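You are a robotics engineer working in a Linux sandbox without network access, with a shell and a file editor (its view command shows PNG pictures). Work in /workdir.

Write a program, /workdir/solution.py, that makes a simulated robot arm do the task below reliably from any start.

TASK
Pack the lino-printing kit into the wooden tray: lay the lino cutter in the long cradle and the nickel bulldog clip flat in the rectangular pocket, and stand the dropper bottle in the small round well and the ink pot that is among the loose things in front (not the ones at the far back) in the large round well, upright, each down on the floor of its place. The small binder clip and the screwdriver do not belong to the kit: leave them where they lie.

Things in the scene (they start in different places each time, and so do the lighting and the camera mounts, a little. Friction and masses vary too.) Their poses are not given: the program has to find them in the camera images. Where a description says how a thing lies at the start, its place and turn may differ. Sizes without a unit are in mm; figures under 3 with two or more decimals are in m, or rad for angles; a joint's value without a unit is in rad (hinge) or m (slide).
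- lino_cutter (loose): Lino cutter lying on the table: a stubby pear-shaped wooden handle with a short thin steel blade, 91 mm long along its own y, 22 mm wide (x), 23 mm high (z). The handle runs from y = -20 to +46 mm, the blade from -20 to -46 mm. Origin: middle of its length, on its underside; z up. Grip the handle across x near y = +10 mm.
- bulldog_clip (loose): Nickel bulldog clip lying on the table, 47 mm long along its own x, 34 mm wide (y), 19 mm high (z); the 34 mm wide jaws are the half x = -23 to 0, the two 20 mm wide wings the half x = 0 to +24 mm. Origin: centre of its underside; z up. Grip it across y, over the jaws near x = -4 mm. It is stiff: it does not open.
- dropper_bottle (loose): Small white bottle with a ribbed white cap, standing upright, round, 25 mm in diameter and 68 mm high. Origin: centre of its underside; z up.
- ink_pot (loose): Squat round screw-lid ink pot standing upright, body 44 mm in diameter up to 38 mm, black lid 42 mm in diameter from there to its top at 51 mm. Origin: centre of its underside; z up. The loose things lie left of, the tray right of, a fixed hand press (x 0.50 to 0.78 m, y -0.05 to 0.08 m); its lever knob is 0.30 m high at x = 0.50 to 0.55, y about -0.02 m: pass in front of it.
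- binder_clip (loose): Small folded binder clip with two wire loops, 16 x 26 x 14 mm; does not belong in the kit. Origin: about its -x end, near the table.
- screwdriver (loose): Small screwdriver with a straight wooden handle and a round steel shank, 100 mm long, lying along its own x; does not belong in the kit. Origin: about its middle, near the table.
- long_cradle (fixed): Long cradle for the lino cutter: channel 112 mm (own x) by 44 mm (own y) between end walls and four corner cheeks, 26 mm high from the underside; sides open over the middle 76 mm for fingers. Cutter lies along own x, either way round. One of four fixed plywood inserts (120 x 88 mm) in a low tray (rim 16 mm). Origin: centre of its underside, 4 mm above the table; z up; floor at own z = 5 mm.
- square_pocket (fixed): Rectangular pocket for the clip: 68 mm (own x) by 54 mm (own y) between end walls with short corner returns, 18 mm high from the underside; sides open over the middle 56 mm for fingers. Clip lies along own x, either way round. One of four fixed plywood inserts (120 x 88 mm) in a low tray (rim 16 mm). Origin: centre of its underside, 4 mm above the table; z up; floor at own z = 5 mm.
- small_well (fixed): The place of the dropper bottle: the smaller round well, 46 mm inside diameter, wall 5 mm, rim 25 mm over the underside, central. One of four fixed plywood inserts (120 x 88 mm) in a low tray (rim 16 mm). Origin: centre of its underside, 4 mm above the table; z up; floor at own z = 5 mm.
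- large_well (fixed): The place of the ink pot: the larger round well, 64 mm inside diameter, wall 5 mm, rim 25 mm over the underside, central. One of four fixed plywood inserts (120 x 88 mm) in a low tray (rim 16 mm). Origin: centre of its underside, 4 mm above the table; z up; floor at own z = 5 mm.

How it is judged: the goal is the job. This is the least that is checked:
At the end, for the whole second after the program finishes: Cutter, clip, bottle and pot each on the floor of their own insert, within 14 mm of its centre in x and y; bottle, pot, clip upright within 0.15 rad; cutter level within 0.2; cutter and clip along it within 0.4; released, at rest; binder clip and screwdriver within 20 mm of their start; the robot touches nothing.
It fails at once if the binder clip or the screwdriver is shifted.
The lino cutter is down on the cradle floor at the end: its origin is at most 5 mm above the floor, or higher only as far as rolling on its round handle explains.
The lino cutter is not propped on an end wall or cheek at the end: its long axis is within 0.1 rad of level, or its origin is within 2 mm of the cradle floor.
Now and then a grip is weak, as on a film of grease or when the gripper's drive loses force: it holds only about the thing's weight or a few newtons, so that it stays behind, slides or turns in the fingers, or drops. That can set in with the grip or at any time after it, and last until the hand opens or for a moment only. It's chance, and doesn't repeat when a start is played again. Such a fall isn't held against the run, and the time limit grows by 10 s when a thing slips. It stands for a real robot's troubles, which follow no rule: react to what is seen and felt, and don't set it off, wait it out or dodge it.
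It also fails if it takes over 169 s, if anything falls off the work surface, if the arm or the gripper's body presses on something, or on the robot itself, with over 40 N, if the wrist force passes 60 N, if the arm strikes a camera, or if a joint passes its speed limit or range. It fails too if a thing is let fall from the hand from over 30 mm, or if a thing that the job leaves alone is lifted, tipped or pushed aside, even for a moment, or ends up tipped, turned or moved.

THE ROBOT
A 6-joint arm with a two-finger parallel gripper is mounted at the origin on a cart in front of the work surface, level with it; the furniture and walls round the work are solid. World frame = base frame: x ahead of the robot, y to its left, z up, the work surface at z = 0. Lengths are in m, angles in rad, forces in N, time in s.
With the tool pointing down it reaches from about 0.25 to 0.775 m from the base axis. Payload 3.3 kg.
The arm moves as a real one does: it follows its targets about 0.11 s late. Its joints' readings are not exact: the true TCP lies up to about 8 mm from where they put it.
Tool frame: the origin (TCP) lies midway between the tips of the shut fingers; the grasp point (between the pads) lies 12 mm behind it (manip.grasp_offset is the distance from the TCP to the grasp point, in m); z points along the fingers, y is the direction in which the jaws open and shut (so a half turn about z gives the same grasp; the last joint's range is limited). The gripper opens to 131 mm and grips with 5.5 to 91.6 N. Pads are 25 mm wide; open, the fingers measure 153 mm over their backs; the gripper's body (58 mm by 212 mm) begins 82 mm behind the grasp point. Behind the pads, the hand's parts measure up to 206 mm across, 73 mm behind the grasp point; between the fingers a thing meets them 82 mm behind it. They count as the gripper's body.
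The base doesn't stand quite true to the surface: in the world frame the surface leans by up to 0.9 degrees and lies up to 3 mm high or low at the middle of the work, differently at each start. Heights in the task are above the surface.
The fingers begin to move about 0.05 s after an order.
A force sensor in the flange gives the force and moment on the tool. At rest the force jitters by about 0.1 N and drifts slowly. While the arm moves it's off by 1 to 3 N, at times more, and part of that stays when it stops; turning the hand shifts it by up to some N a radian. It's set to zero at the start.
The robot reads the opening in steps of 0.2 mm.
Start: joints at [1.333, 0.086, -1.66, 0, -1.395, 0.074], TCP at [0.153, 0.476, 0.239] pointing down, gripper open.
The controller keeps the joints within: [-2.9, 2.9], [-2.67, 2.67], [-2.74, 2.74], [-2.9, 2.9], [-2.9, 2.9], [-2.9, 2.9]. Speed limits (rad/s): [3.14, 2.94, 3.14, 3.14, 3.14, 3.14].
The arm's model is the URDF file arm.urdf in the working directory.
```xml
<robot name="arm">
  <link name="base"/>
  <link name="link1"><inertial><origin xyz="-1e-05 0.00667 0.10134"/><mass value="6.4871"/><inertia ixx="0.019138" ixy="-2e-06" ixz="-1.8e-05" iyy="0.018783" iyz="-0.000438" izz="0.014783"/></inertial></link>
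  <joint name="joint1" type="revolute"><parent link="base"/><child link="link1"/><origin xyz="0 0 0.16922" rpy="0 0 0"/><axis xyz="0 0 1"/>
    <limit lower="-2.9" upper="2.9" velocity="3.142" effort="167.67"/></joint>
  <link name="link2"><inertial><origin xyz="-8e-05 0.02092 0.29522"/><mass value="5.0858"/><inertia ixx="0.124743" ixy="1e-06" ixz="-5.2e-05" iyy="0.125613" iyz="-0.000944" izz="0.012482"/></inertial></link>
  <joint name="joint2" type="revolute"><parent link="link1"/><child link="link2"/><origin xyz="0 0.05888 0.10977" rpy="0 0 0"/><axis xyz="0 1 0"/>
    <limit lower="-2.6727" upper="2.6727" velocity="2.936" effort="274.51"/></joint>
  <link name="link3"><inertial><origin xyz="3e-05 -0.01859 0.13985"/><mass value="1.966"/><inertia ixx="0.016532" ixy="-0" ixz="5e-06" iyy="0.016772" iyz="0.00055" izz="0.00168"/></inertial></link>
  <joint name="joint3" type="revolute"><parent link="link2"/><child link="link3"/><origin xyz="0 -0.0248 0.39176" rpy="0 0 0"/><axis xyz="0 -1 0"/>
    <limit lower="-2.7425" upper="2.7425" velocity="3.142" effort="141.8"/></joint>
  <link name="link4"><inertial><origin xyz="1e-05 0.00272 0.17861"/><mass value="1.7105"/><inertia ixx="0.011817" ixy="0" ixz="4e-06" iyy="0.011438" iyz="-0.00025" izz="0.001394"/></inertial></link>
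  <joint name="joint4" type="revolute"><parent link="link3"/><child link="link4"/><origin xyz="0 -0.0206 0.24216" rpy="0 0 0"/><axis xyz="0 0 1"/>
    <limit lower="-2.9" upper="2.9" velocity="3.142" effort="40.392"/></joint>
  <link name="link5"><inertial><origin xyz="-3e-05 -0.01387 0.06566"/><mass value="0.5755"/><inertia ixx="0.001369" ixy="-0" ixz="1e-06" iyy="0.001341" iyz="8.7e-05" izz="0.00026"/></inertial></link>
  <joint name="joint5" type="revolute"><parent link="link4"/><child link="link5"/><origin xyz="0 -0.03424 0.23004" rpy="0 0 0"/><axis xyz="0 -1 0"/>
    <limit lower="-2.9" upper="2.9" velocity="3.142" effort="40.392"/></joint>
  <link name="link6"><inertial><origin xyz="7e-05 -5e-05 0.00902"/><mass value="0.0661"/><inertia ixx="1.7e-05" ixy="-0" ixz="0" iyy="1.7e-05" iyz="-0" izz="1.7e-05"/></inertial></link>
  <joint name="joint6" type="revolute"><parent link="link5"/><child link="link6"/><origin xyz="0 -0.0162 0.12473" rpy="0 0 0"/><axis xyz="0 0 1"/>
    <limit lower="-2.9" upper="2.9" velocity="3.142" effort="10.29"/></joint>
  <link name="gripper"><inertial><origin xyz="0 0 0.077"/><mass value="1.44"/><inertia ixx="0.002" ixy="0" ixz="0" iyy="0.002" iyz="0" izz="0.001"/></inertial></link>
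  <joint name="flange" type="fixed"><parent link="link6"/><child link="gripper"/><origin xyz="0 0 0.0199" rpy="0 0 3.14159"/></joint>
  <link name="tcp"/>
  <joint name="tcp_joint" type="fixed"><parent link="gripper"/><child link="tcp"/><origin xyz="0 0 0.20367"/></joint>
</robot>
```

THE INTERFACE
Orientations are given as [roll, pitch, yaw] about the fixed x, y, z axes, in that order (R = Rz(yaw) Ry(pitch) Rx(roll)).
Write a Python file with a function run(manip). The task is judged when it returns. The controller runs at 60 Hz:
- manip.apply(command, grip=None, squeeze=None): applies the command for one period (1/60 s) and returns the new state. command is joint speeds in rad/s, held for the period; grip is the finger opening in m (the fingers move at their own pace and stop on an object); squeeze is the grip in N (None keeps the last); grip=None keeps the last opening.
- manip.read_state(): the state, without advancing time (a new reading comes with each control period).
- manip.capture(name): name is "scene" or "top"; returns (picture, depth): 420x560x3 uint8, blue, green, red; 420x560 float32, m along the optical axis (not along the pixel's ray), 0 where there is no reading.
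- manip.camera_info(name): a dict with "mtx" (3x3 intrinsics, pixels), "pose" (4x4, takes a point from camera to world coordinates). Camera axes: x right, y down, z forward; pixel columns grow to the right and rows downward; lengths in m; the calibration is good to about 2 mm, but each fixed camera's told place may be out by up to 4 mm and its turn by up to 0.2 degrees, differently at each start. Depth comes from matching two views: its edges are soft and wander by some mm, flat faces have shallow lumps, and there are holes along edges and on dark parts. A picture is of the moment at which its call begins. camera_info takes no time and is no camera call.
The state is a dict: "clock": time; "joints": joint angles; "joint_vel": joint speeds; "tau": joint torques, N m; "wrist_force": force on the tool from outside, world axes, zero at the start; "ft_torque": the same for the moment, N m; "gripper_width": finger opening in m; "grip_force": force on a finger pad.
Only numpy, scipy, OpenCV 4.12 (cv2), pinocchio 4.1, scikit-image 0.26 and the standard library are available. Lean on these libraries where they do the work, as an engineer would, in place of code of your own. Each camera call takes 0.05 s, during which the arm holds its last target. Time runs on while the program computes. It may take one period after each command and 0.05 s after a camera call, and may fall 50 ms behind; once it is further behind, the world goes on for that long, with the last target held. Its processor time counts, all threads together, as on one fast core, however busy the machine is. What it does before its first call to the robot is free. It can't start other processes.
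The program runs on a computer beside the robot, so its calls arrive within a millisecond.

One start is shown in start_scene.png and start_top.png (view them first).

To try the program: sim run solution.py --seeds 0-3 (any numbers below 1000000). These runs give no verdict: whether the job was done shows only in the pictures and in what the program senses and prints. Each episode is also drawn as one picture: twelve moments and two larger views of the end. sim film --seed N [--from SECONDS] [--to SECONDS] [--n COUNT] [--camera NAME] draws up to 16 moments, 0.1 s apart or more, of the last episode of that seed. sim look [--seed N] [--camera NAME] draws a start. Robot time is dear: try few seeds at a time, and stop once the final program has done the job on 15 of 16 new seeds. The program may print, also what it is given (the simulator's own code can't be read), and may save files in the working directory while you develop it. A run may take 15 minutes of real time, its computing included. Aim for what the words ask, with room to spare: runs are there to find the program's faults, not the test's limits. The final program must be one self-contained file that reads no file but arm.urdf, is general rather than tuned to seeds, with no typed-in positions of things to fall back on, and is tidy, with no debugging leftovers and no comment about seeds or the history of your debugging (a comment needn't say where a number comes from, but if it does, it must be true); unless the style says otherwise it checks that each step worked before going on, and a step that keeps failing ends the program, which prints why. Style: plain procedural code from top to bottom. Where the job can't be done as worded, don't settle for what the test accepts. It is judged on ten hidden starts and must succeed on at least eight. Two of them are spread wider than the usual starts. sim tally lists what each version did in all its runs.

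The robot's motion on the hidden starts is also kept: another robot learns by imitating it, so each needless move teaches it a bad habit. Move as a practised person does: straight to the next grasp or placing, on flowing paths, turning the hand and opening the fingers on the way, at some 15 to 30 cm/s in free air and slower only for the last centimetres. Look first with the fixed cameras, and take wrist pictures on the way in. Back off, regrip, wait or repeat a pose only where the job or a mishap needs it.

View /workdir/start_scene.png

View /workdir/start_top.png

```bash
cd /workdir; ls -la; sim --help; cat arm.urdf | head -50; nproc; python -V
```

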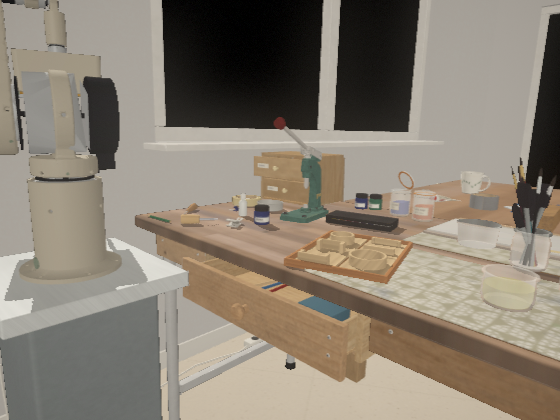

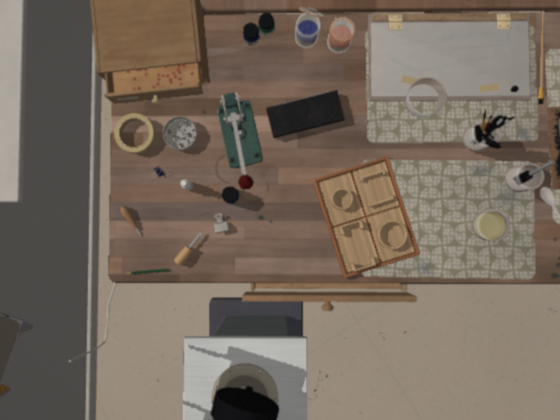

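```text
total 544
drwxr-xr-x  3 agent agent   4096 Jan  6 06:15 .
drwxr-xr-x 23 root  root    4096 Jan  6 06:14 ..
-rw-r--r--  1 agent agent   3051 Jan  1  1970 arm.urdf
drwxr-xr-x  2 agent agent   4096 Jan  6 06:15 pics
-rw-r--r--  1 agent agent 278847 Jan  1  1970 start_scene.png
-rw-r--r--  1 agent agent 256682 Jan  1  1970 start_top.png
usage: sim [-h] {run,look,film,tally} ...

positional arguments:
  {run,look,film,tally}

options:
  -h, --help            show this help message and exit
<robot name="arm">
  <link name="base"/>
  <link name="link1"><inertial><origin xyz="-1e-05 0.00667 0.10134"/><mass value="6.4871"/><inertia ixx="0.019138" ixy="-2e-06" ixz="-1.8e-05" iyy="0.018783" iyz="-0.000438" izz="0.014783"/></inertial></link>
  <joint name="joint1" type="revolute"><parent link="base"/><child link="link1"/><origin xyz="0 0 0.16922" rpy="0 0 0"/><axis xyz="0 0 1"/>
    <limit lower="-2.9" upper="2.9" velocity="3.142" effort="167.67"/></joint>
  <link name="link2"><inertial><origin xyz="-8e-05 0.02092 0.29522"/><mass value="5.0858"/><inertia ixx="0.124743" ixy="1e-06" ixz="-5.2e-05" iyy="0.125613" iyz="-0.000944" izz="0.012482"/></inertial></link>
  <joint name="joint2" type="revolute"><parent link="link1"/><child link="link2"/><origin xyz="0 0.05888 0.10977" rpy="0 0 0"/><axis xyz="0 1 0"/>
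    <limit lower="-2.6727" upper="2.6727" velocity="2.936" effort="274.51"/></joint>
  <link name="link3"><inertial><origin xyz="3e-05 -0.01859 0.13985"/><mass value="1.966"/><inertia ixx="0.016532" ixy="-0" ixz="5e-06" iyy="0.016772" iyz="0.00055" izz="0.00168"/></inertial></link>
  <joint name="joint3" type="revolute"><parent link="link2"/><child link="link3"/><origin xyz="0 -0.0248 0.39176" rpy="0 0 0"/><axis xyz="0 -1 0"/>
    <limit lower="-2.7425" upper="2.7425" velocity="3.142" effort="141.8"/></joint>
  <link name="link4"><inertial><origin xyz="1e-05 0.00272 0.17861"/><mass value="1.7105"/><inertia ixx="0.011817" ixy="0" ixz="4e-06" iyy="0.011438" iyz="-0.00025" izz="0.001394"/></inertial></link>
  <joint name="joint4" type="revolute"><parent link="link3"/><child link="link4"/><origin xyz="0 -0.0206 0.24216" rpy="0 0 0"/><axis xyz="0 0 1"/>
    <limit lower="-2.9" upper="2.9" velocity="3.142" effort="40.392"/></joint>
  <link name="link5"><inertial><origin xyz="-3e-05 -0.01387 0.06566"/><mass value="0.5755"/><inertia ixx="0.001369" ixy="-0" ixz="1e-06" iyy="0.001341" iyz="8.7e-05" izz="0.00026"/></inertial></link>
  <joint name="joint5" type="revolute"><parent link="link4"/><child link="link5"/><origin xyz="0 -0.03424 0.23004" rpy="0 0 0"/><axis xyz="0 -1 0"/>
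    <limit lower="-2.9" upper="2.9" velocity="3.142" effort="40.392"/></joint>
  <link name="link6"><inertial><origin xyz="7e-05 -5e-05 0.00902"/><mass value="0.0661"/><inertia ixx="1.7e-05" ixy="-0" ixz="0" iyy="1.7e-05" iyz="-0" izz="1.7e-05"/></inertial></link>
  <joint name="joint6" type="revolute"><parent link="link5"/><child link="link6"/><origin xyz="0 -0.0162 0.12473" rpy="0 0 0"/><axis xyz="0 0 1"/>
    <limit lower="-2.9" upper="2.9" velocity="3.142" effort="10.29"/></joint>
  <link name="gripper"><inertial><origin xyz="0 0 0.077"/><mass value="1.44"/><inertia ixx="0.002" ixy="0" ixz="0" iyy="0.002" iyz="0" izz="0.001"/></inertial></link>
  <joint name="flange" type="fixed"><parent link="link6"/><child link="gripper"/><origin xyz="0 0 0.0199" rpy="0 0 3.14159"/></joint>
  <link name="tcp"/>
  <joint name="tcp_joint" type="fixed"><parent link="gripper"/><child link="tcp"/><origin xyz="0 0 0.20367"/></joint>
</robot>4
Python 3.13.15
```

```bash
cd /workdir; sim run --help; sim look --help; sim film --help; ls pics; python -c "import matplotlib; print('mpl')"
mkdir -p data; cat > grab.py <<'E'
import numpy as np, glob, pickle, time, os
def run(manip):
    d={}
    for n in ("top","scene"):
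        d[n]=[manip.capture(n) for _ in range(3)]
        d[n+"_info"]=manip.camera_info(n)
    d["state"]=manip.read_state()
    print(d["top_info"],d["scene_info"],d["state"],manip.grasp_offset,[a for a in dir(manip) if a[0]!='_'])
    pickle.dump(d,open("data/g_%d.pkl"%time.time_ns(),"wb"))
E
sim run grab.py --seeds 0-1; ls data pics
```

```text
usage: sim run [-h] [--seeds SEEDS] [--film] program

positional arguments:
  program

options:
  -h, --help     show this help message and exit
  --seeds SEEDS
  --film
usage: sim look [-h] [--seed SEED] [--camera CAMERA]

options:
  -h, --help       show this help message and exit
  --seed SEED
  --camera CAMERA
usage: sim film [-h] [--seed SEED] [--from START] [--to STOP] [--n N]
                [--camera CAMERA]

options:
  -h, --help       show this help message and exit
  --seed SEED
  --from START
  --to STOP
  --n N
  --camera CAMERA
seed 0: ran (1.6 s)
  peaks (forces smoothed over 0.04 s; joint_speed as a share of its limit): {'wrist_N': 0.03, 'joint_speed': 0.0}
  printed:
    {'mtx': array([[517.08896036,   0.        , 266.73006189],
           [  0.        , 517.08896036, 207.8050027 ],
           [  0.        ,   0.        ,   1.        ]]), 'pose': array([[ 0.00410789, -0.9981674 ,  0.06037358,  0.41804977],
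           [-0.99996954, -0.00369961,  0.0068728 , -0.06698533],
           [-0.00663684, -0.06039998, -0.99815219,  1.35298701],
           [ 0.        ,  0.        ,  0.        ,  1.        ]])} {'mtx': array([[408.53070615,   0.        , 280.22728231],
           [  0.        , 408.53070615, 212.55826421],
           [  0.        ,   0.        ,   1.        ]]), 'pose': array([[ 0.69800915, -0.1790362 ,  0.69334642, -0.24600281],
           [-0.71515706, -0.12491112,  0.68771186, -0.80321326],
           [-0.03651864, -0.97588076, -0.21522811,  0.26349671],
           [ 0.        ,  0.        ,  0.        ,  1.        ]])} {'clock': 0.3, 'joints': array([ 1.33300090e+00,  8.64992374e-02, -1.66079153e+00,  1.16026224e-04,
           -1.39519803e+00,  7.39990210e-02]), 'joint_vel': array([-0.00025797,  0.00069073,  0.00032593, -0.00107611, -0.00055901,
            0.00070101]), 'tau': array([-1.52142385e-02, -3.06574015e+01,  1.91181484e+01, -1.07592510e+00,
           -3.32720746e-02,  1.25239468e-02]), 'wrist_force': array([-0.11509471,  0.01455981, -0.1226025 ]), 'ft_torque': array([ 0.01263576, -0.00243712, -0.00031942]), 'grip_force': 0.0, 'gripper_width': 0.131208} 0.0115 ['Unreachable', 'apply', 'camera_info', 'capture', 'grasp_offset', 'read_state']
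seed 1: ran (1.6 s)
  peaks (forces smoothed over 0.04 s; joint_speed as a share of its limit): {'wrist_N': 0.03, 'joint_speed': 0.0}
  printed:
    {'mtx': array([[517.08896036,   0.        , 266.73006189],
           [  0.        , 517.08896036, 207.8050027 ],
           [  0.        ,   0.        ,   1.        ]]), 'pose': array([[-0.0192852 , -0.99953868,  0.02346282,  0.43668598],
           [-0.99977989,  0.01908532, -0.00871332, -0.06602821],
           [ 0.0082615 , -0.02362569, -0.99968674,  1.3478978 ],
           [ 0.        ,  0.        ,  0.        ,  1.        ]])} {'mtx': array([[408.53070615,   0.        , 280.22728231],
           [  0.        , 408.53070615, 212.55826421],
           [  0.        ,   0.        ,   1.        ]]), 'pose': array([[ 0.69761234, -0.17603189,  0.69451407, -0.22733737],
           [-0.7163845 , -0.15593361,  0.68005732, -0.78296213],
           [-0.01141369, -0.97195549, -0.23488773,  0.2806496 ],
           [ 0.        ,  0.        ,  0.        ,  1.        ]])} {'clock': 0.3, 'joints': array([ 1.33300490e+00,  8.64876765e-02, -1.66078942e+00,  1.17568016e-04,
           -1.39520498e+00,  7.39996589e-02]), 'joint_vel': array([ 0.00074534, -0.00027829, -0.00030017,  0.00017717, -0.00069394,
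            0.00022928]), 'tau': array([ -0.25665048, -30.09568252,  24.21404498,  -1.02604244,
            -0.04452797,   0.07360856]), 'wrist_force': array([-0.17323549, -0.15527148,  0.01219335]), 'ft_torque': array([ 0.0051713 , -0.00199378,  0.00095286]), 'grip_force': 0.0, 'gripper_width': 0.131208} 0.0115 ['Unreachable', 'apply', 'camera_info', 'capture', 'grasp_offset', 'read_state']
2 run
data:
g_1799216141265819162.pkl
g_1799216141305287916.pkl

pics:
Traceback (most recent call last):
  File "<string>", line 1, in <module>
    import matplotlib; print('mpl')
    ^^^^^^^^^^^^^^^^^
ModuleNotFoundError: No module named 'matplotlib'
```

```bash
cd /workdir; sed -i '/print(/d' grab.py; sim run grab.py --seeds 2-11 | grep seed; ls data; i=0; for f in $(ls data/g_*); do mv $f data/s$i.pkl; i=$((i+1)); done
cat > view.py <<'E'
import pickle,numpy as np,cv2,sys
def cloud(dep,info):
    K=info['mtx'];T=info['pose']
    v,u=np.mgrid[:420,:560]
    P=np.stack([(u-K[0,2])/K[0,0]*dep,(v-K[1,2])/K[1,1]*dep,dep],-1)
    return P@T[:3,:3].T+T[:3,3]
if __name__=="__main__":
  for s in map(int,sys.argv[1:]):
    d=pickle.load(open(f'data/s{s}.pkl','rb'))
    im,dep=d['top'][0]
    P=cloud(dep,d['top_info'])
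    z=P[...,2]
    h=cv2.applyColorMap(np.clip((z+0.015)/0.08*255,0,255).astype(np.uint8),cv2.COLORMAP_TURBO);h[dep==0]=0
    sl=np.s_[120:300,90:450]
    cv2.imwrite(f'pics/v{s}.png',cv2.resize(np.vstack([im[sl],h[sl]]),None,fx=4,fy=4,interpolation=cv2.INTER_NEAREST))
    print([np.std((d['top'][i][1]-dep)[sl][(dep[sl]>0)&(d['top'][i][1][sl]>0)]) for i in (1,2)],np.std(d['top'][1][0].astype(float)-im))
E
python view.py 0 1 2; sim look --seed 0; sim look --seed 0 --camera foo
```

View /workdir/pics/v0.png

```text
seed 2: ran (1.6 s)
seed 3: ran (1.6 s)
seed 4: ran (1.6 s)
seed 5: ran (1.6 s)
seed 6: ran (1.6 s)
seed 7: ran (1.6 s)
seed 8: ran (1.6 s)
seed 9: ran (1.6 s)
seed 10: ran (1.6 s)
seed 11: ran (1.6 s)
g_1799216141265819162.pkl
g_1799216141305287916.pkl
g_1799216164295059479.pkl
g_1799216165009945347.pkl
g_1799216165435325581.pkl
g_1799216166104086049.pkl
g_1799216176792279055.pkl
g_1799216180152361720.pkl
g_1799216180178897823.pkl
g_1799216180577786494.pkl
g_1799216188734301065.pkl
g_1799216191443834657.pkl
[np.float32(0.005384393), np.float32(0.005494208)] 0.762365399010295
[np.float32(0.0063054357), np.float32(0.006083847)] 0.7777226188890903
[np.float32(0.006183797), np.float32(0.0060698777)] 0.7937127092474359
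picture: /workdir/pics/look_1.png
refused: cameras: scene, top
```

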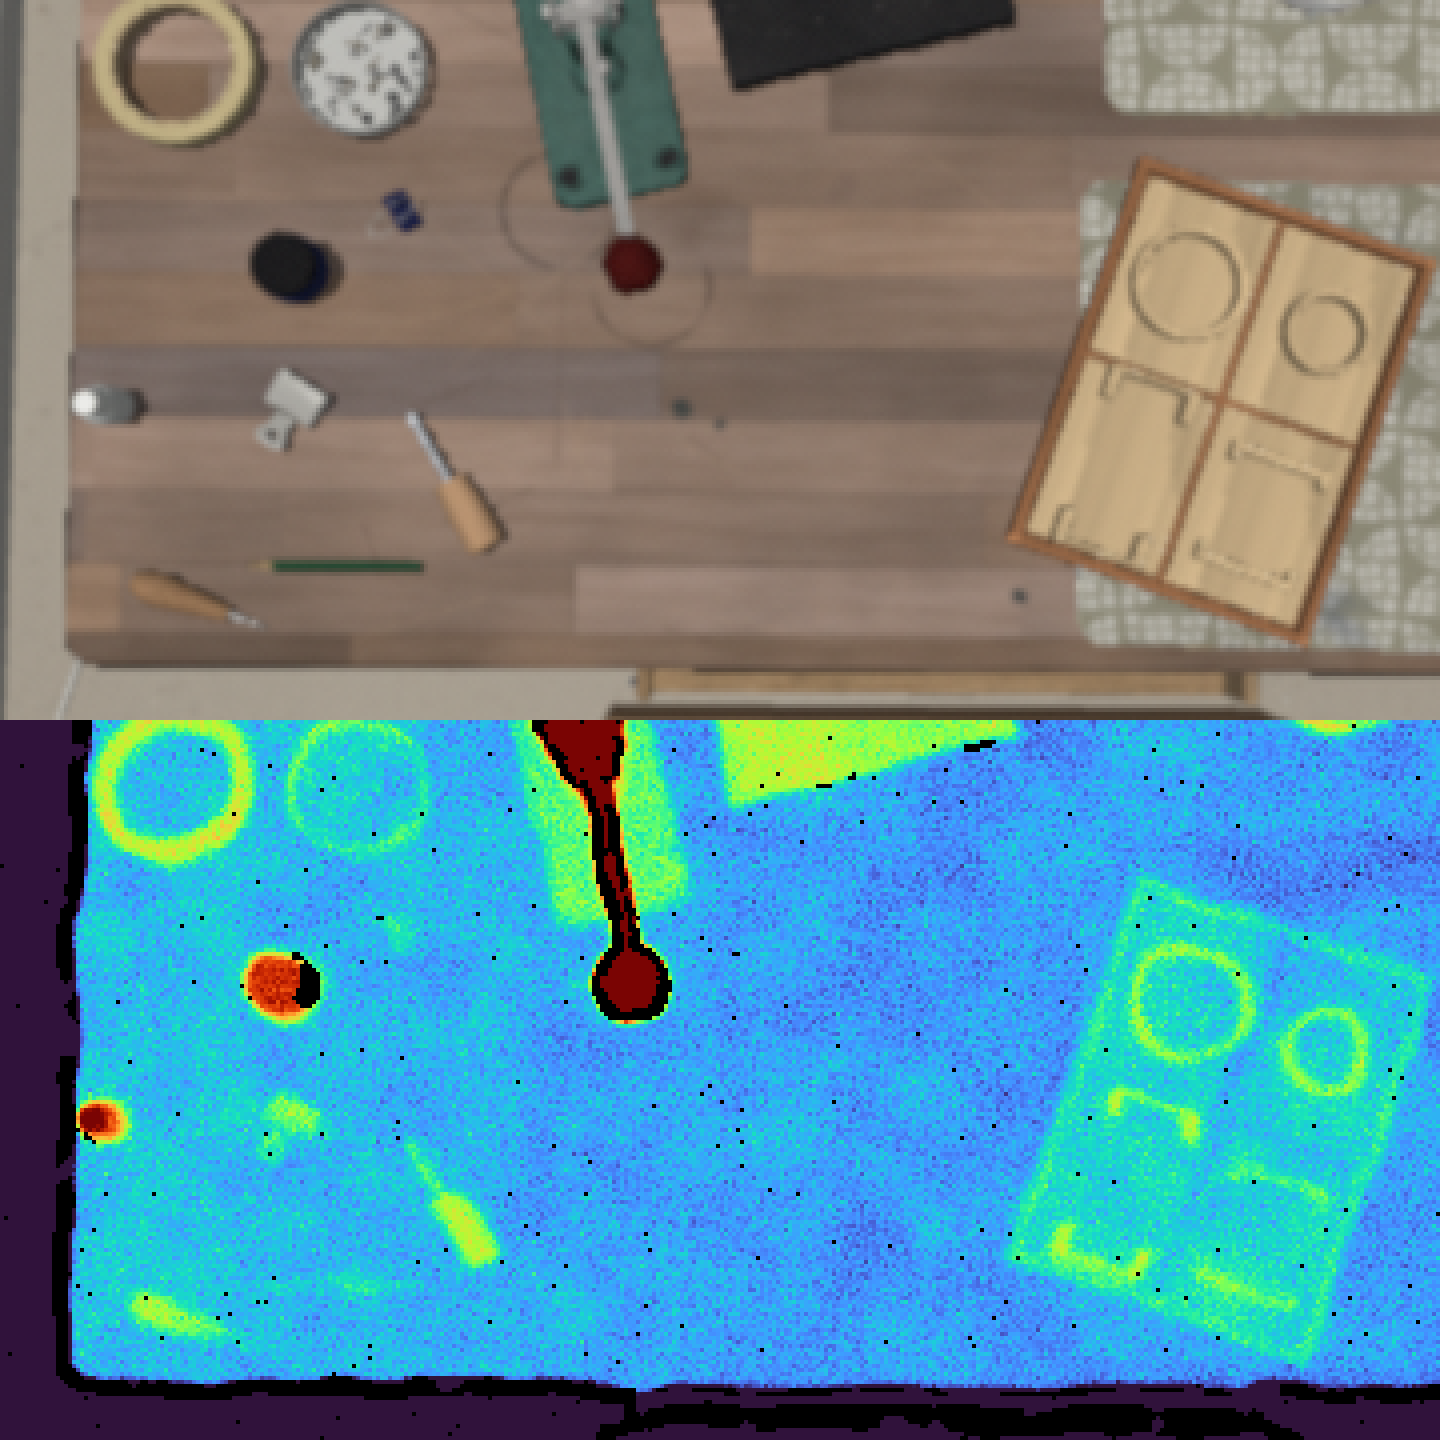

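```bash
cd /workdir; cat > v2.py <<'E'
from view import *
for k in range(2):
  ims=[]
  for s in range(6*k,6*k+6):
    d=pickle.load(open(f'data/s{s}.pkl','rb'))
    im=np.mean([x[0] for x in d['top']],0).astype(np.uint8)
    ims.append(cv2.resize(im[100:310,70:480],None,fx=2.4,fy=2.4,interpolation=cv2.INTER_CUBIC))
  cv2.imwrite(f'pics/all{k}.png',np.vstack([np.hstack(ims[i:i+2]) for i in (0,2,4)]))
ims=[]
for s in range(4):
    d=pickle.load(open(f'data/s{s}.pkl','rb'))
    im,dep=d['scene'][0]
    z=cloud(dep,d['scene_info'])[...,2]
    h=cv2.applyColorMap(np.clip((z+0.015)/0.08*255,0,255).astype(np.uint8),cv2.COLORMAP_TURBO);h[dep==0]=0
    sl=np.s_[170:290,120:450]
    ims.append(cv2.resize(np.hstack([im[sl],h[sl]]),None,fx=3,fy=3,interpolation=cv2.INTER_CUBIC))
cv2.imwrite('pics/sc.png',np.vstack(ims))
E
python v2.py
```

View /workdir/pics/all0.png

View /workdir/pics/all1.png

View /workdir/pics/sc.png

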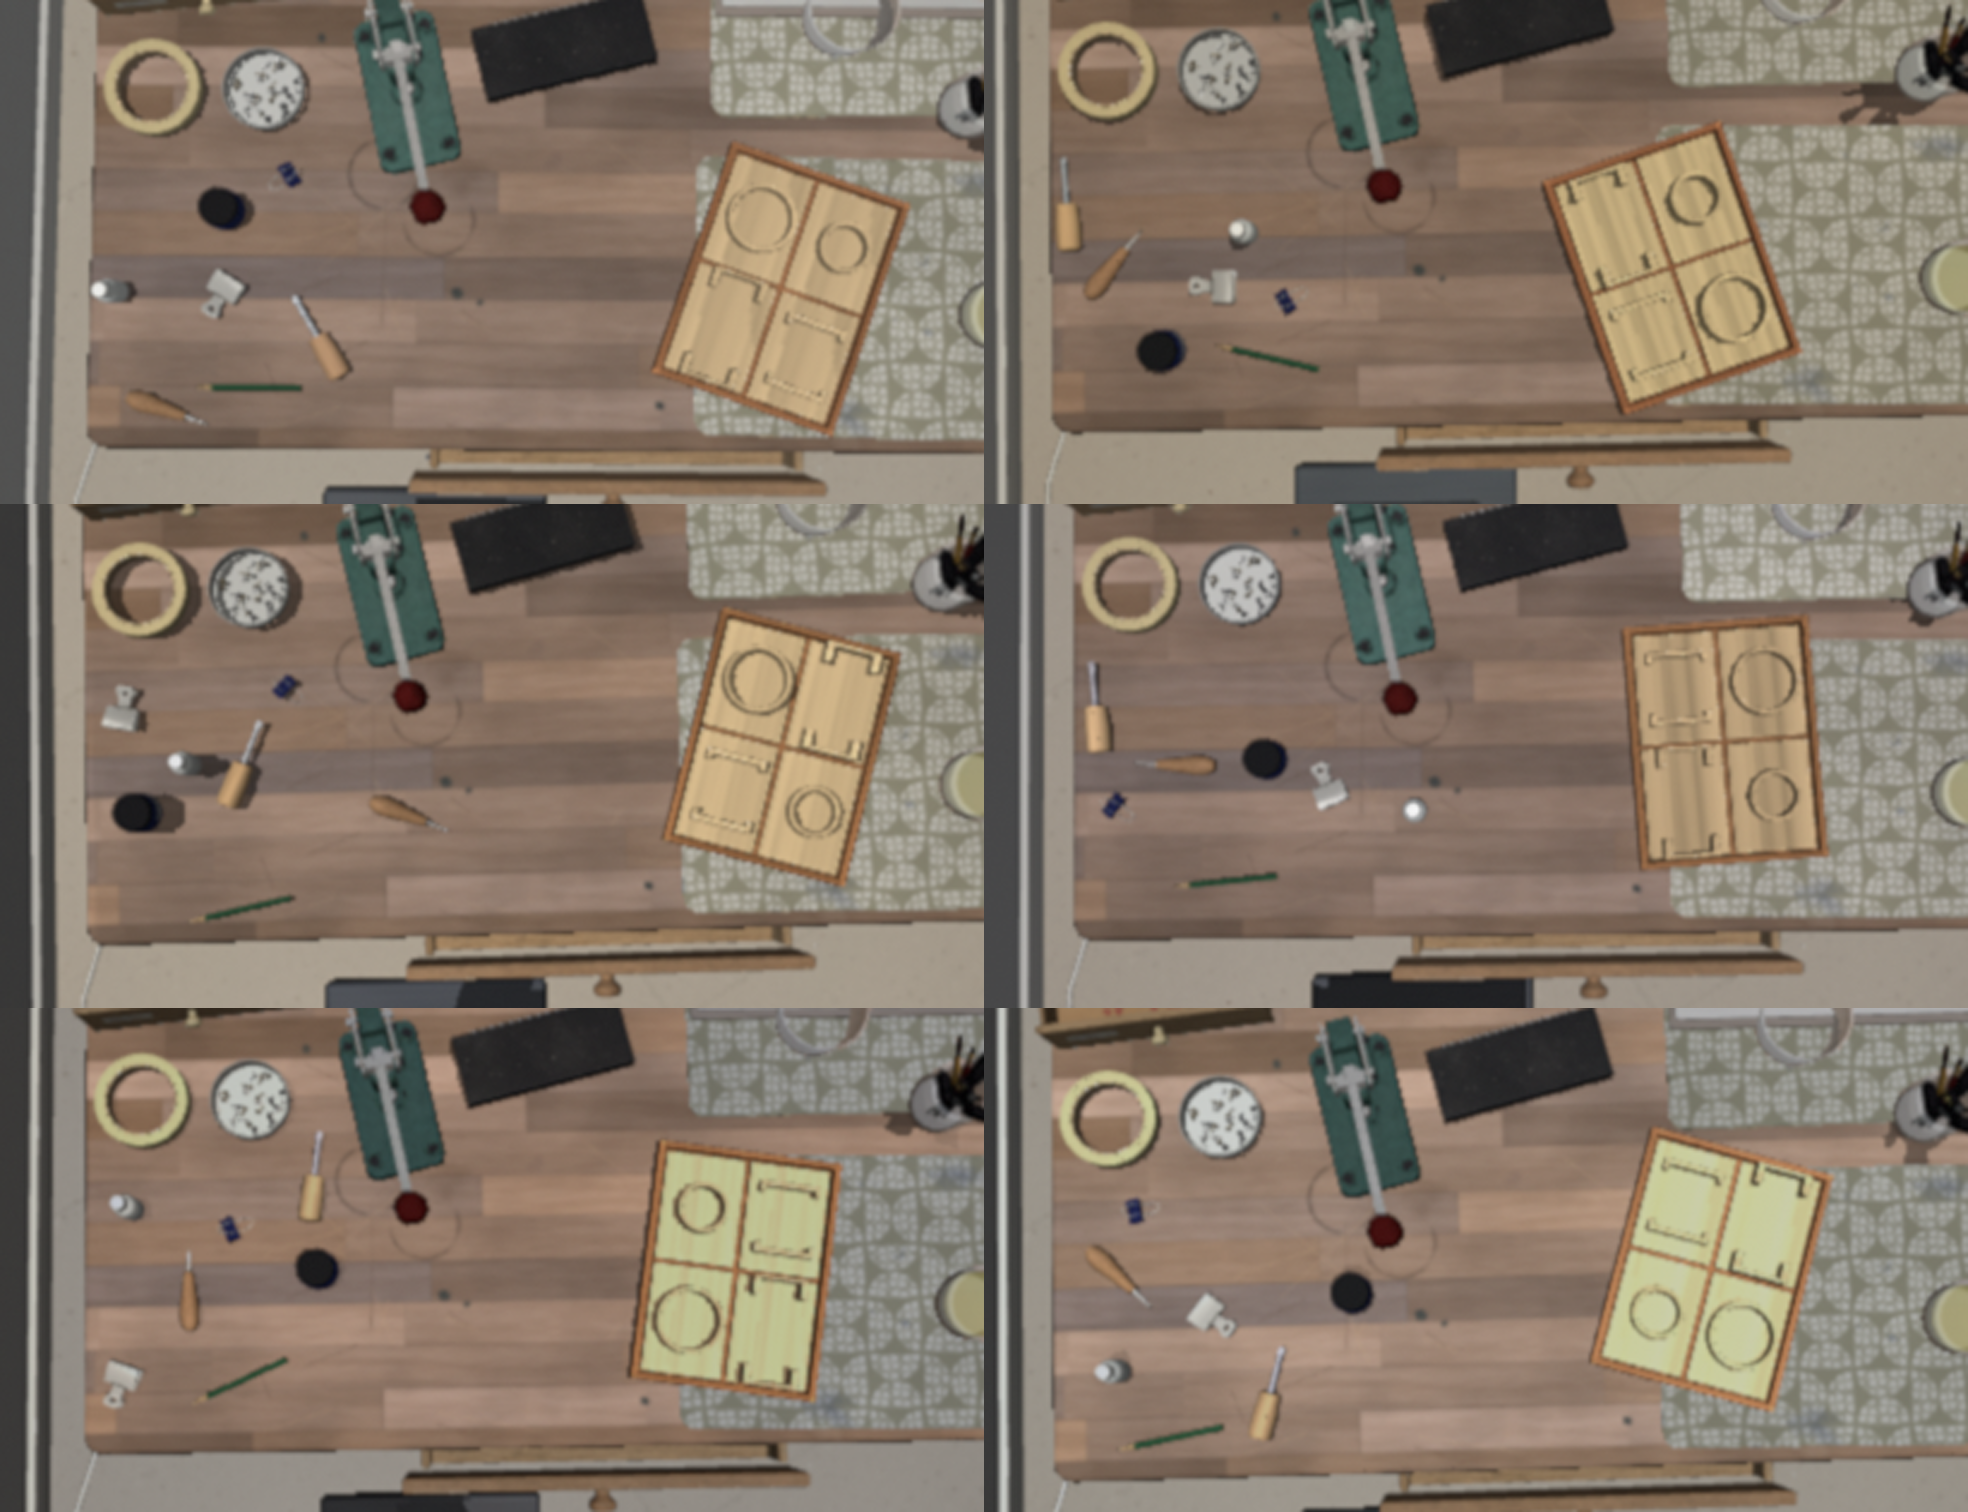

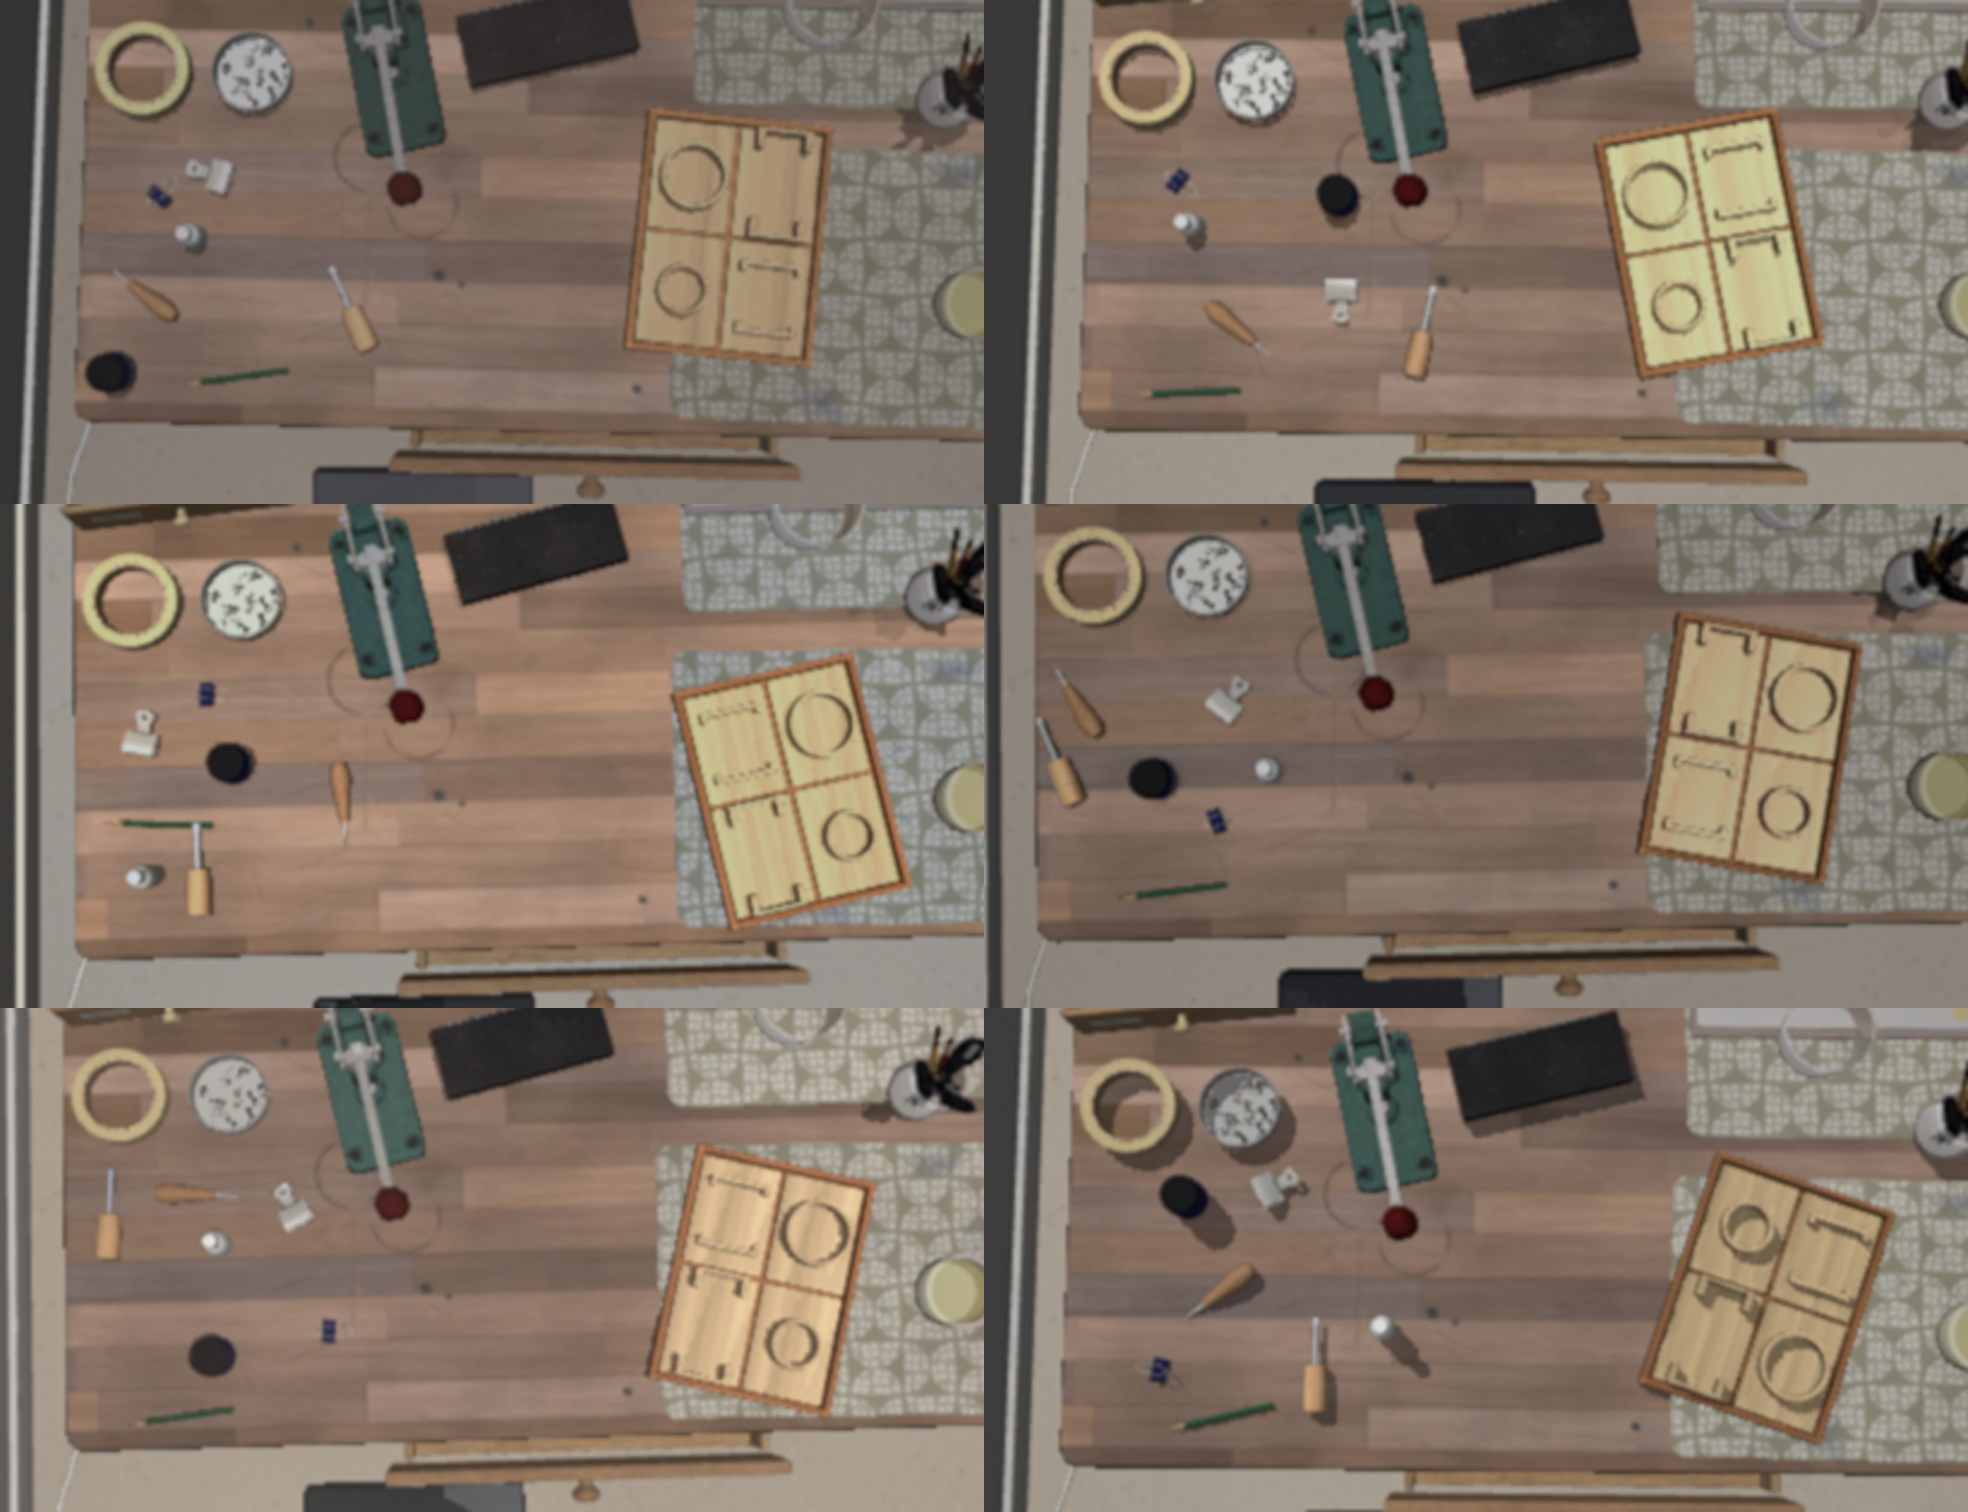

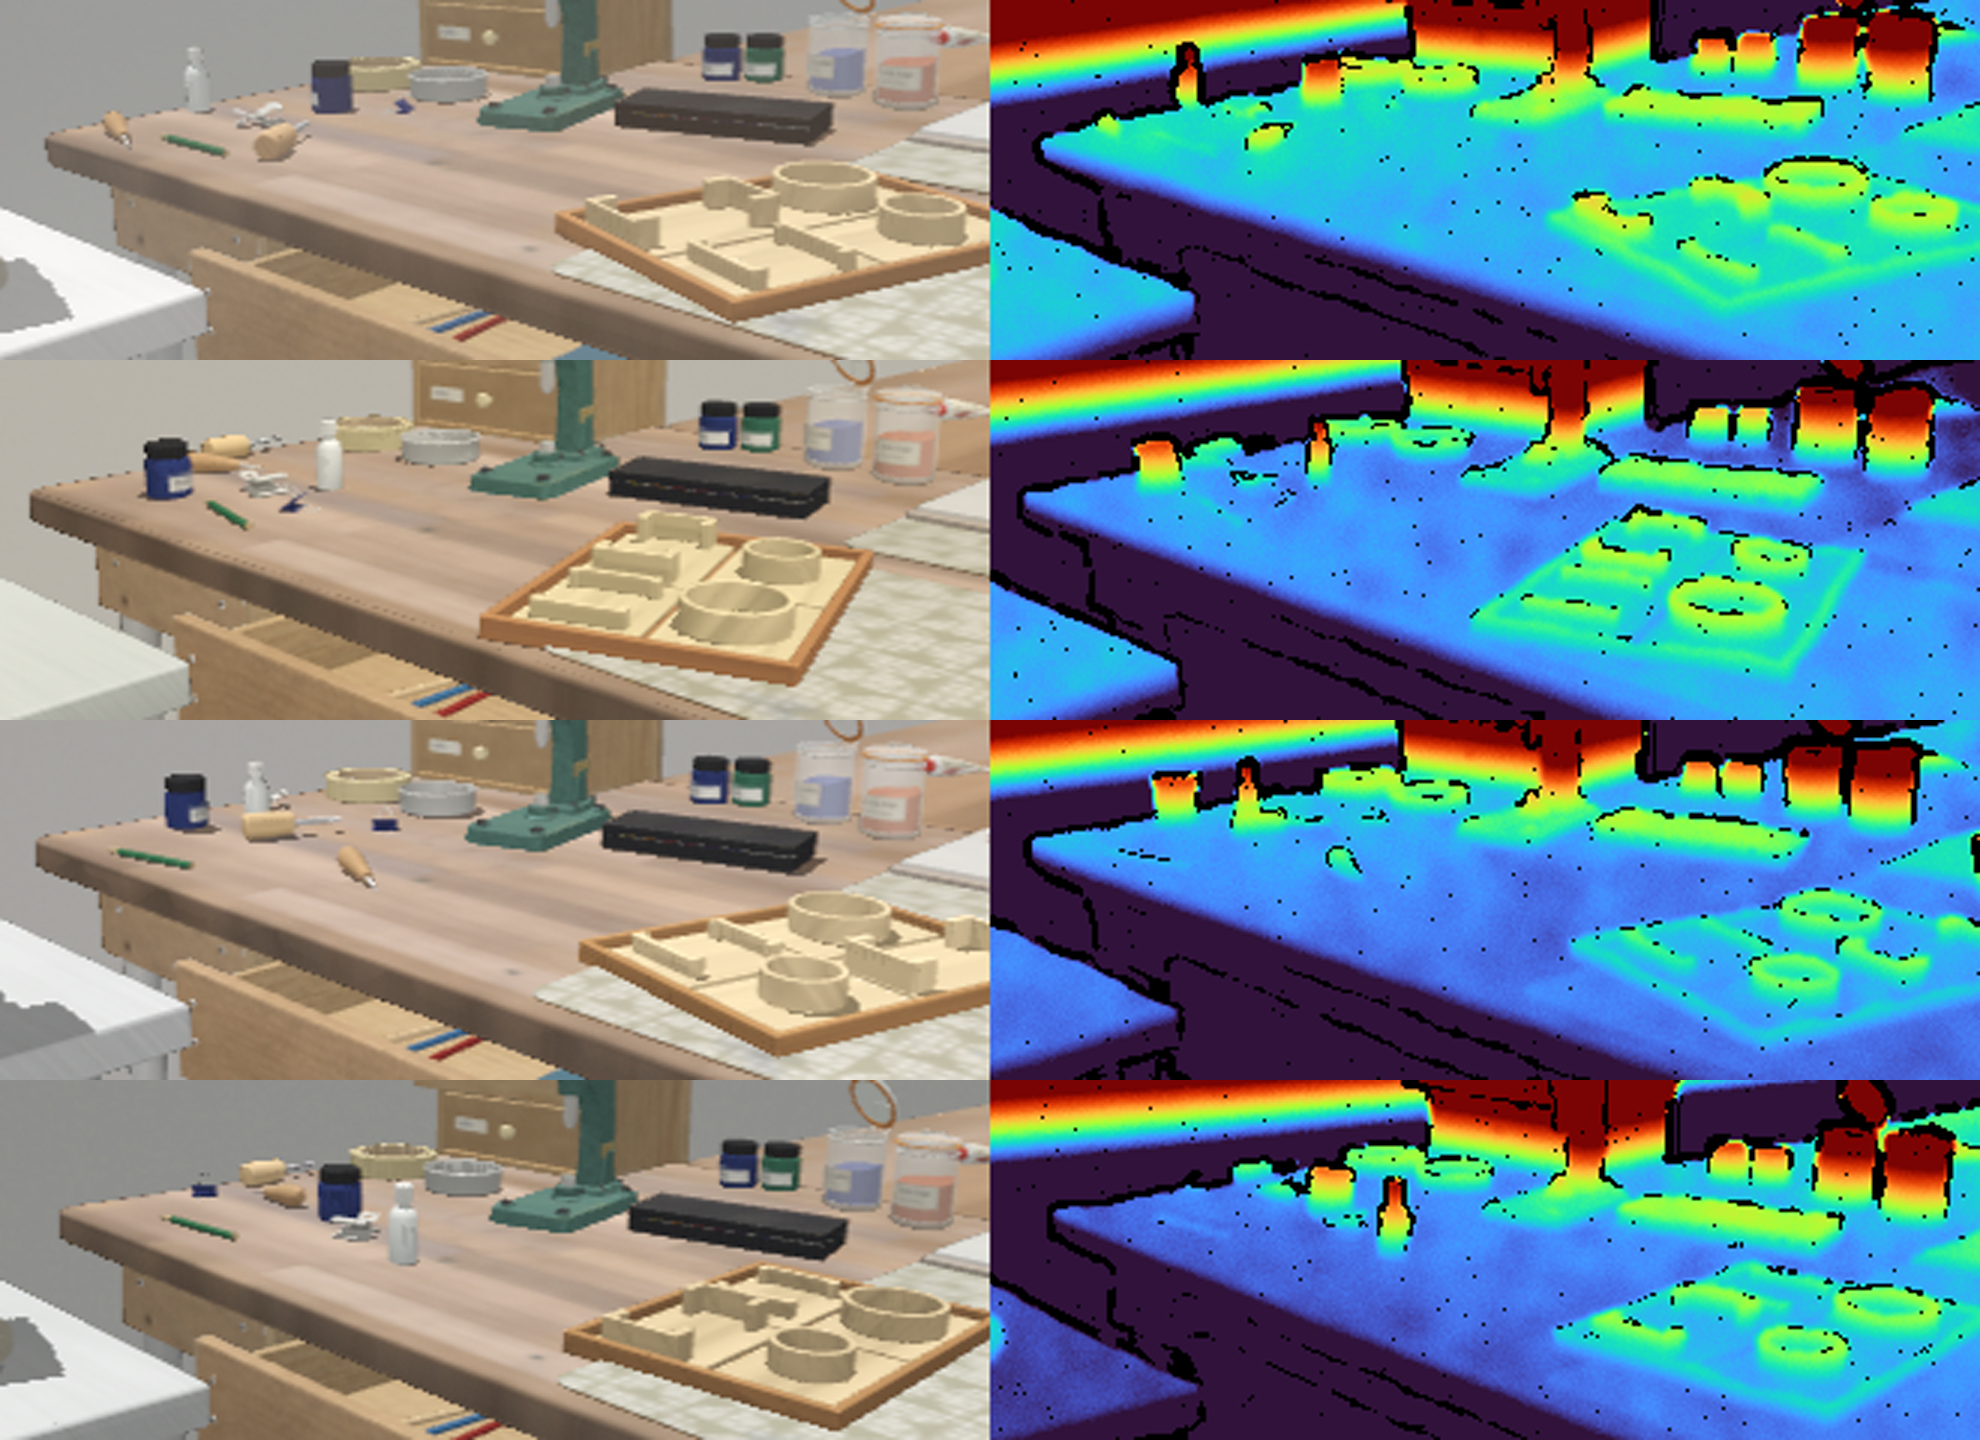

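```bash
cd /workdir; cat > kin.py <<'E'
import numpy as np, pinocchio as pin
M=pin.buildModelFromUrdf("arm.urdf");D=M.createData();F=M.getFrameId("tcp")
def fk(q):
    pin.framesForwardKinematics(M,D,q);return D.oMf[F].copy()
def Rd(yaw): return pin.rpy.rpyToMatrix(np.pi,0,yaw)
def ik(p,R,q):
    q=q.copy()
    for _ in range(30):
        T=fk(q);e=np.r_[p-T.translation,pin.log3(R@T.rotation.T)]
        if np.abs(e).max()<1e-6:break
        J=pin.computeFrameJacobian(M,D,q,F,pin.LOCAL_WORLD_ALIGNED)
        q+=np.linalg.solve(J,e)
    return q
E
cat > probe.py <<'E'
exec(open('kin.py').read())
import pickle,time
def run(m):
    s=m.read_state();q=s['joints'].copy();T=fk(q);p=T.translation.copy();yaw=pin.rpy.matrixToRpy(T.rotation)[2]
    print(p,pin.rpy.matrixToRpy(T.rotation))
    d=dict(top=[m.capture('top') for _ in range(8)],scene=[m.capture('scene') for _ in range(4)],top_info=m.camera_info('top'),scene_info=m.camera_info('scene'),shots=[],log=[])
    y0=yaw
    for P,Y,g in [((.36,.25,.10),-1.2,.07),((.36,.15,.10),-1.9,.05),((.33,-.02,.10),-2.6,.13),((.33,-.08,.02),-3.1,.03),((.40,-.3,.08),-3.5,.045),((.5,-.35,.08),-4.6,.025),((.36,-.3,.08),-2.6,.0)]:
        P=np.array(P);Y=Y+1.57+y0
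        n=int(60*max(1,np.linalg.norm(P-p)/.18,abs(Y-yaw)))
        for i in range(1,n+25):
            t=min(i/n,1);u=t**3*(10-15*t+6*t*t)
            qn=ik(p+(P-p)*u,Rd(yaw+(Y-yaw)*u),q)
            s=m.apply((qn-q)*60,grip=g,squeeze=20);q=qn;d['log'].append((q,s))
        p,yaw=P,Y
        d['shots'].append(dict(top=[m.capture('top') for _ in range(4)],scene=[m.capture('scene') for _ in range(4)],state=m.read_state()))
        print(np.round(q,2),np.round(s['joints']-q,4),s['wrist_force'],s['gripper_width'],s['grip_force'])
    pickle.dump(d,open("data/p_%d.pkl"%time.time_ns(),"wb"))
E
python -c "
from kin import *
T=fk(np.array([1.333, 0.086, -1.66, 0, -1.395, 0.074]));print(T,pin.rpy.matrixToRpy(T.rotation))
for j in range(7):print(D.oMi[j].translation)"
sim run probe.py --seeds 0
```

```text
  R =
    0.306766     0.951785  0.000139606
    0.951785    -0.306766  0.000575976
 0.000591032 -4.38148e-05           -1
  p = 0.153424 0.476084 0.238694
 [-3.14154884e+00 -5.91031761e-04  1.25900264e+00]
[0. 0. 0.]
[0.      0.      0.16922]
[-0.05722308  0.01386986  0.27899   ]
[-0.02519436  0.04073086  0.66930216]
[0.05099625 0.26762088 0.62709157]
[0.13763172 0.47969923 0.5869936 ]
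[0.15339326 0.47595497 0.46226362]
seed 0: stopped at 15.43 s: the program stopped with an error, or used up its computing time (15.43 s)
  peaks (forces smoothed over 0.04 s; joint_speed as a share of its limit): {'wrist_N': 1.45, 'joint_speed': 0.62}
  printed:
    Traceback (most recent call last):
      File "/workdir/probe.py", line 18, in run
        pickle.dump(d,open("data/p_%d.pkl"%time.time_ns(),"wb"))
        ~~~~~~~~~~~^^^^^^^^^^^^^^^^^^^^^^^^^^^^^^^^^^^^^^^^^^^^^
    OSError: [Errno 27] File too large
    [0.15328571 0.47567601 0.2380736 ] [-3.14154550e+00  8.95130148e-04  1.25898626e+00]
    [ 0.69  0.05 -2.01 -0.   -1.08 -0.94] [ 0.0006 -0.001   0.0003  0.0001 -0.0001 -0.    ] [-2.66278532 -0.01033794 -0.06814933] 0.070056 0.0
    [ 0.49 -0.07 -2.13 -0.   -1.08 -0.44] [-0.0001  0.0005  0.0008  0.0001  0.0025 -0.0001] [ 1.90913594 -0.27757925 -0.36449809] 0.050064 0.0
    [ 0.05 -0.24 -2.28 -0.   -1.11 -0.18] [-0.     -0.0018 -0.0002 -0.0006 -0.      0.    ] [ 4.79494581 -3.54755361 -0.27119278] 0.13003199999999998 0.0
    [-0.13 -0.07 -2.33 -0.   -0.88  0.14] [ 0.0004 -0.      0.0007 -0.0006 -0.0004  0.0001] [ 5.06511785 -7.05618701  0.44595542] 0.030071999999999998 0.0
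    [-0.57  0.23 -1.86 -0.   -1.06  0.1 ] [-0.0003 -0.0014 -0.0003  0.0001  0.0004 -0.0001] [ 3.93827413 -9.43567478  0.01187919] 0.045023999999999995 0.0
    [-0.55  0.48 -1.52  0.   -1.14  1.22] [-0.0005  0.0007  0.0005  0.0002  0.      0.    ] [ -1.79483204 -12.39345838  -0.07695328] 0.025032 0.0
    [-0.62  0.15 -1.95 -0.   -1.04 -0.84] [ 0.0003 -0.0003  0.0009  0.0001 -0.0007  0.0001] [ 5.05038387 -4.04103138  0.04142352] 0.000504 0.0
seed 0 drawn, picture: /workdir/pics/film_13_0.png
1 run
```

View /workdir/pics/film_13_0.png

```bash
cd /workdir; ls -la data | head -5; rm data/p_*; df -h . 
```

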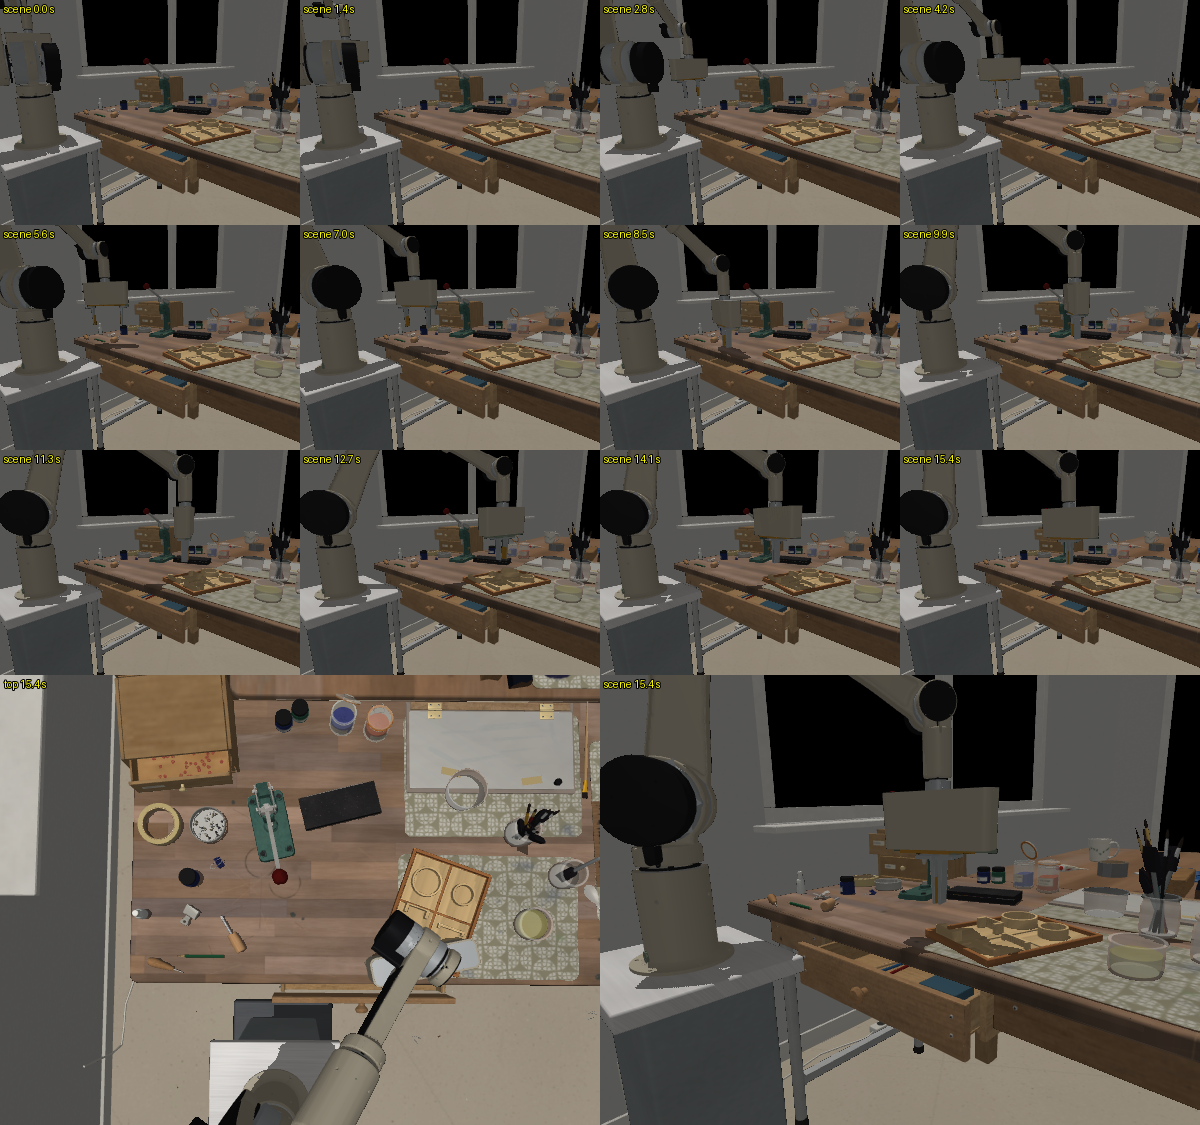

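```text
total 181368
drwxr-xr-x 2 agent agent     4096 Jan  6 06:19 .
drwxr-xr-x 4 agent agent     4096 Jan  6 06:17 ..
-rw-r--r-- 1 agent agent 67108864 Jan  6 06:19 p_1799216368442827548.pkl
-rw-r--r-- 1 agent agent  9880238 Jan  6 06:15 s0.pkl
Filesystem      Size  Used Avail Use% Mounted on
/dev/vda        252G  2.2G   79G   3% /
```

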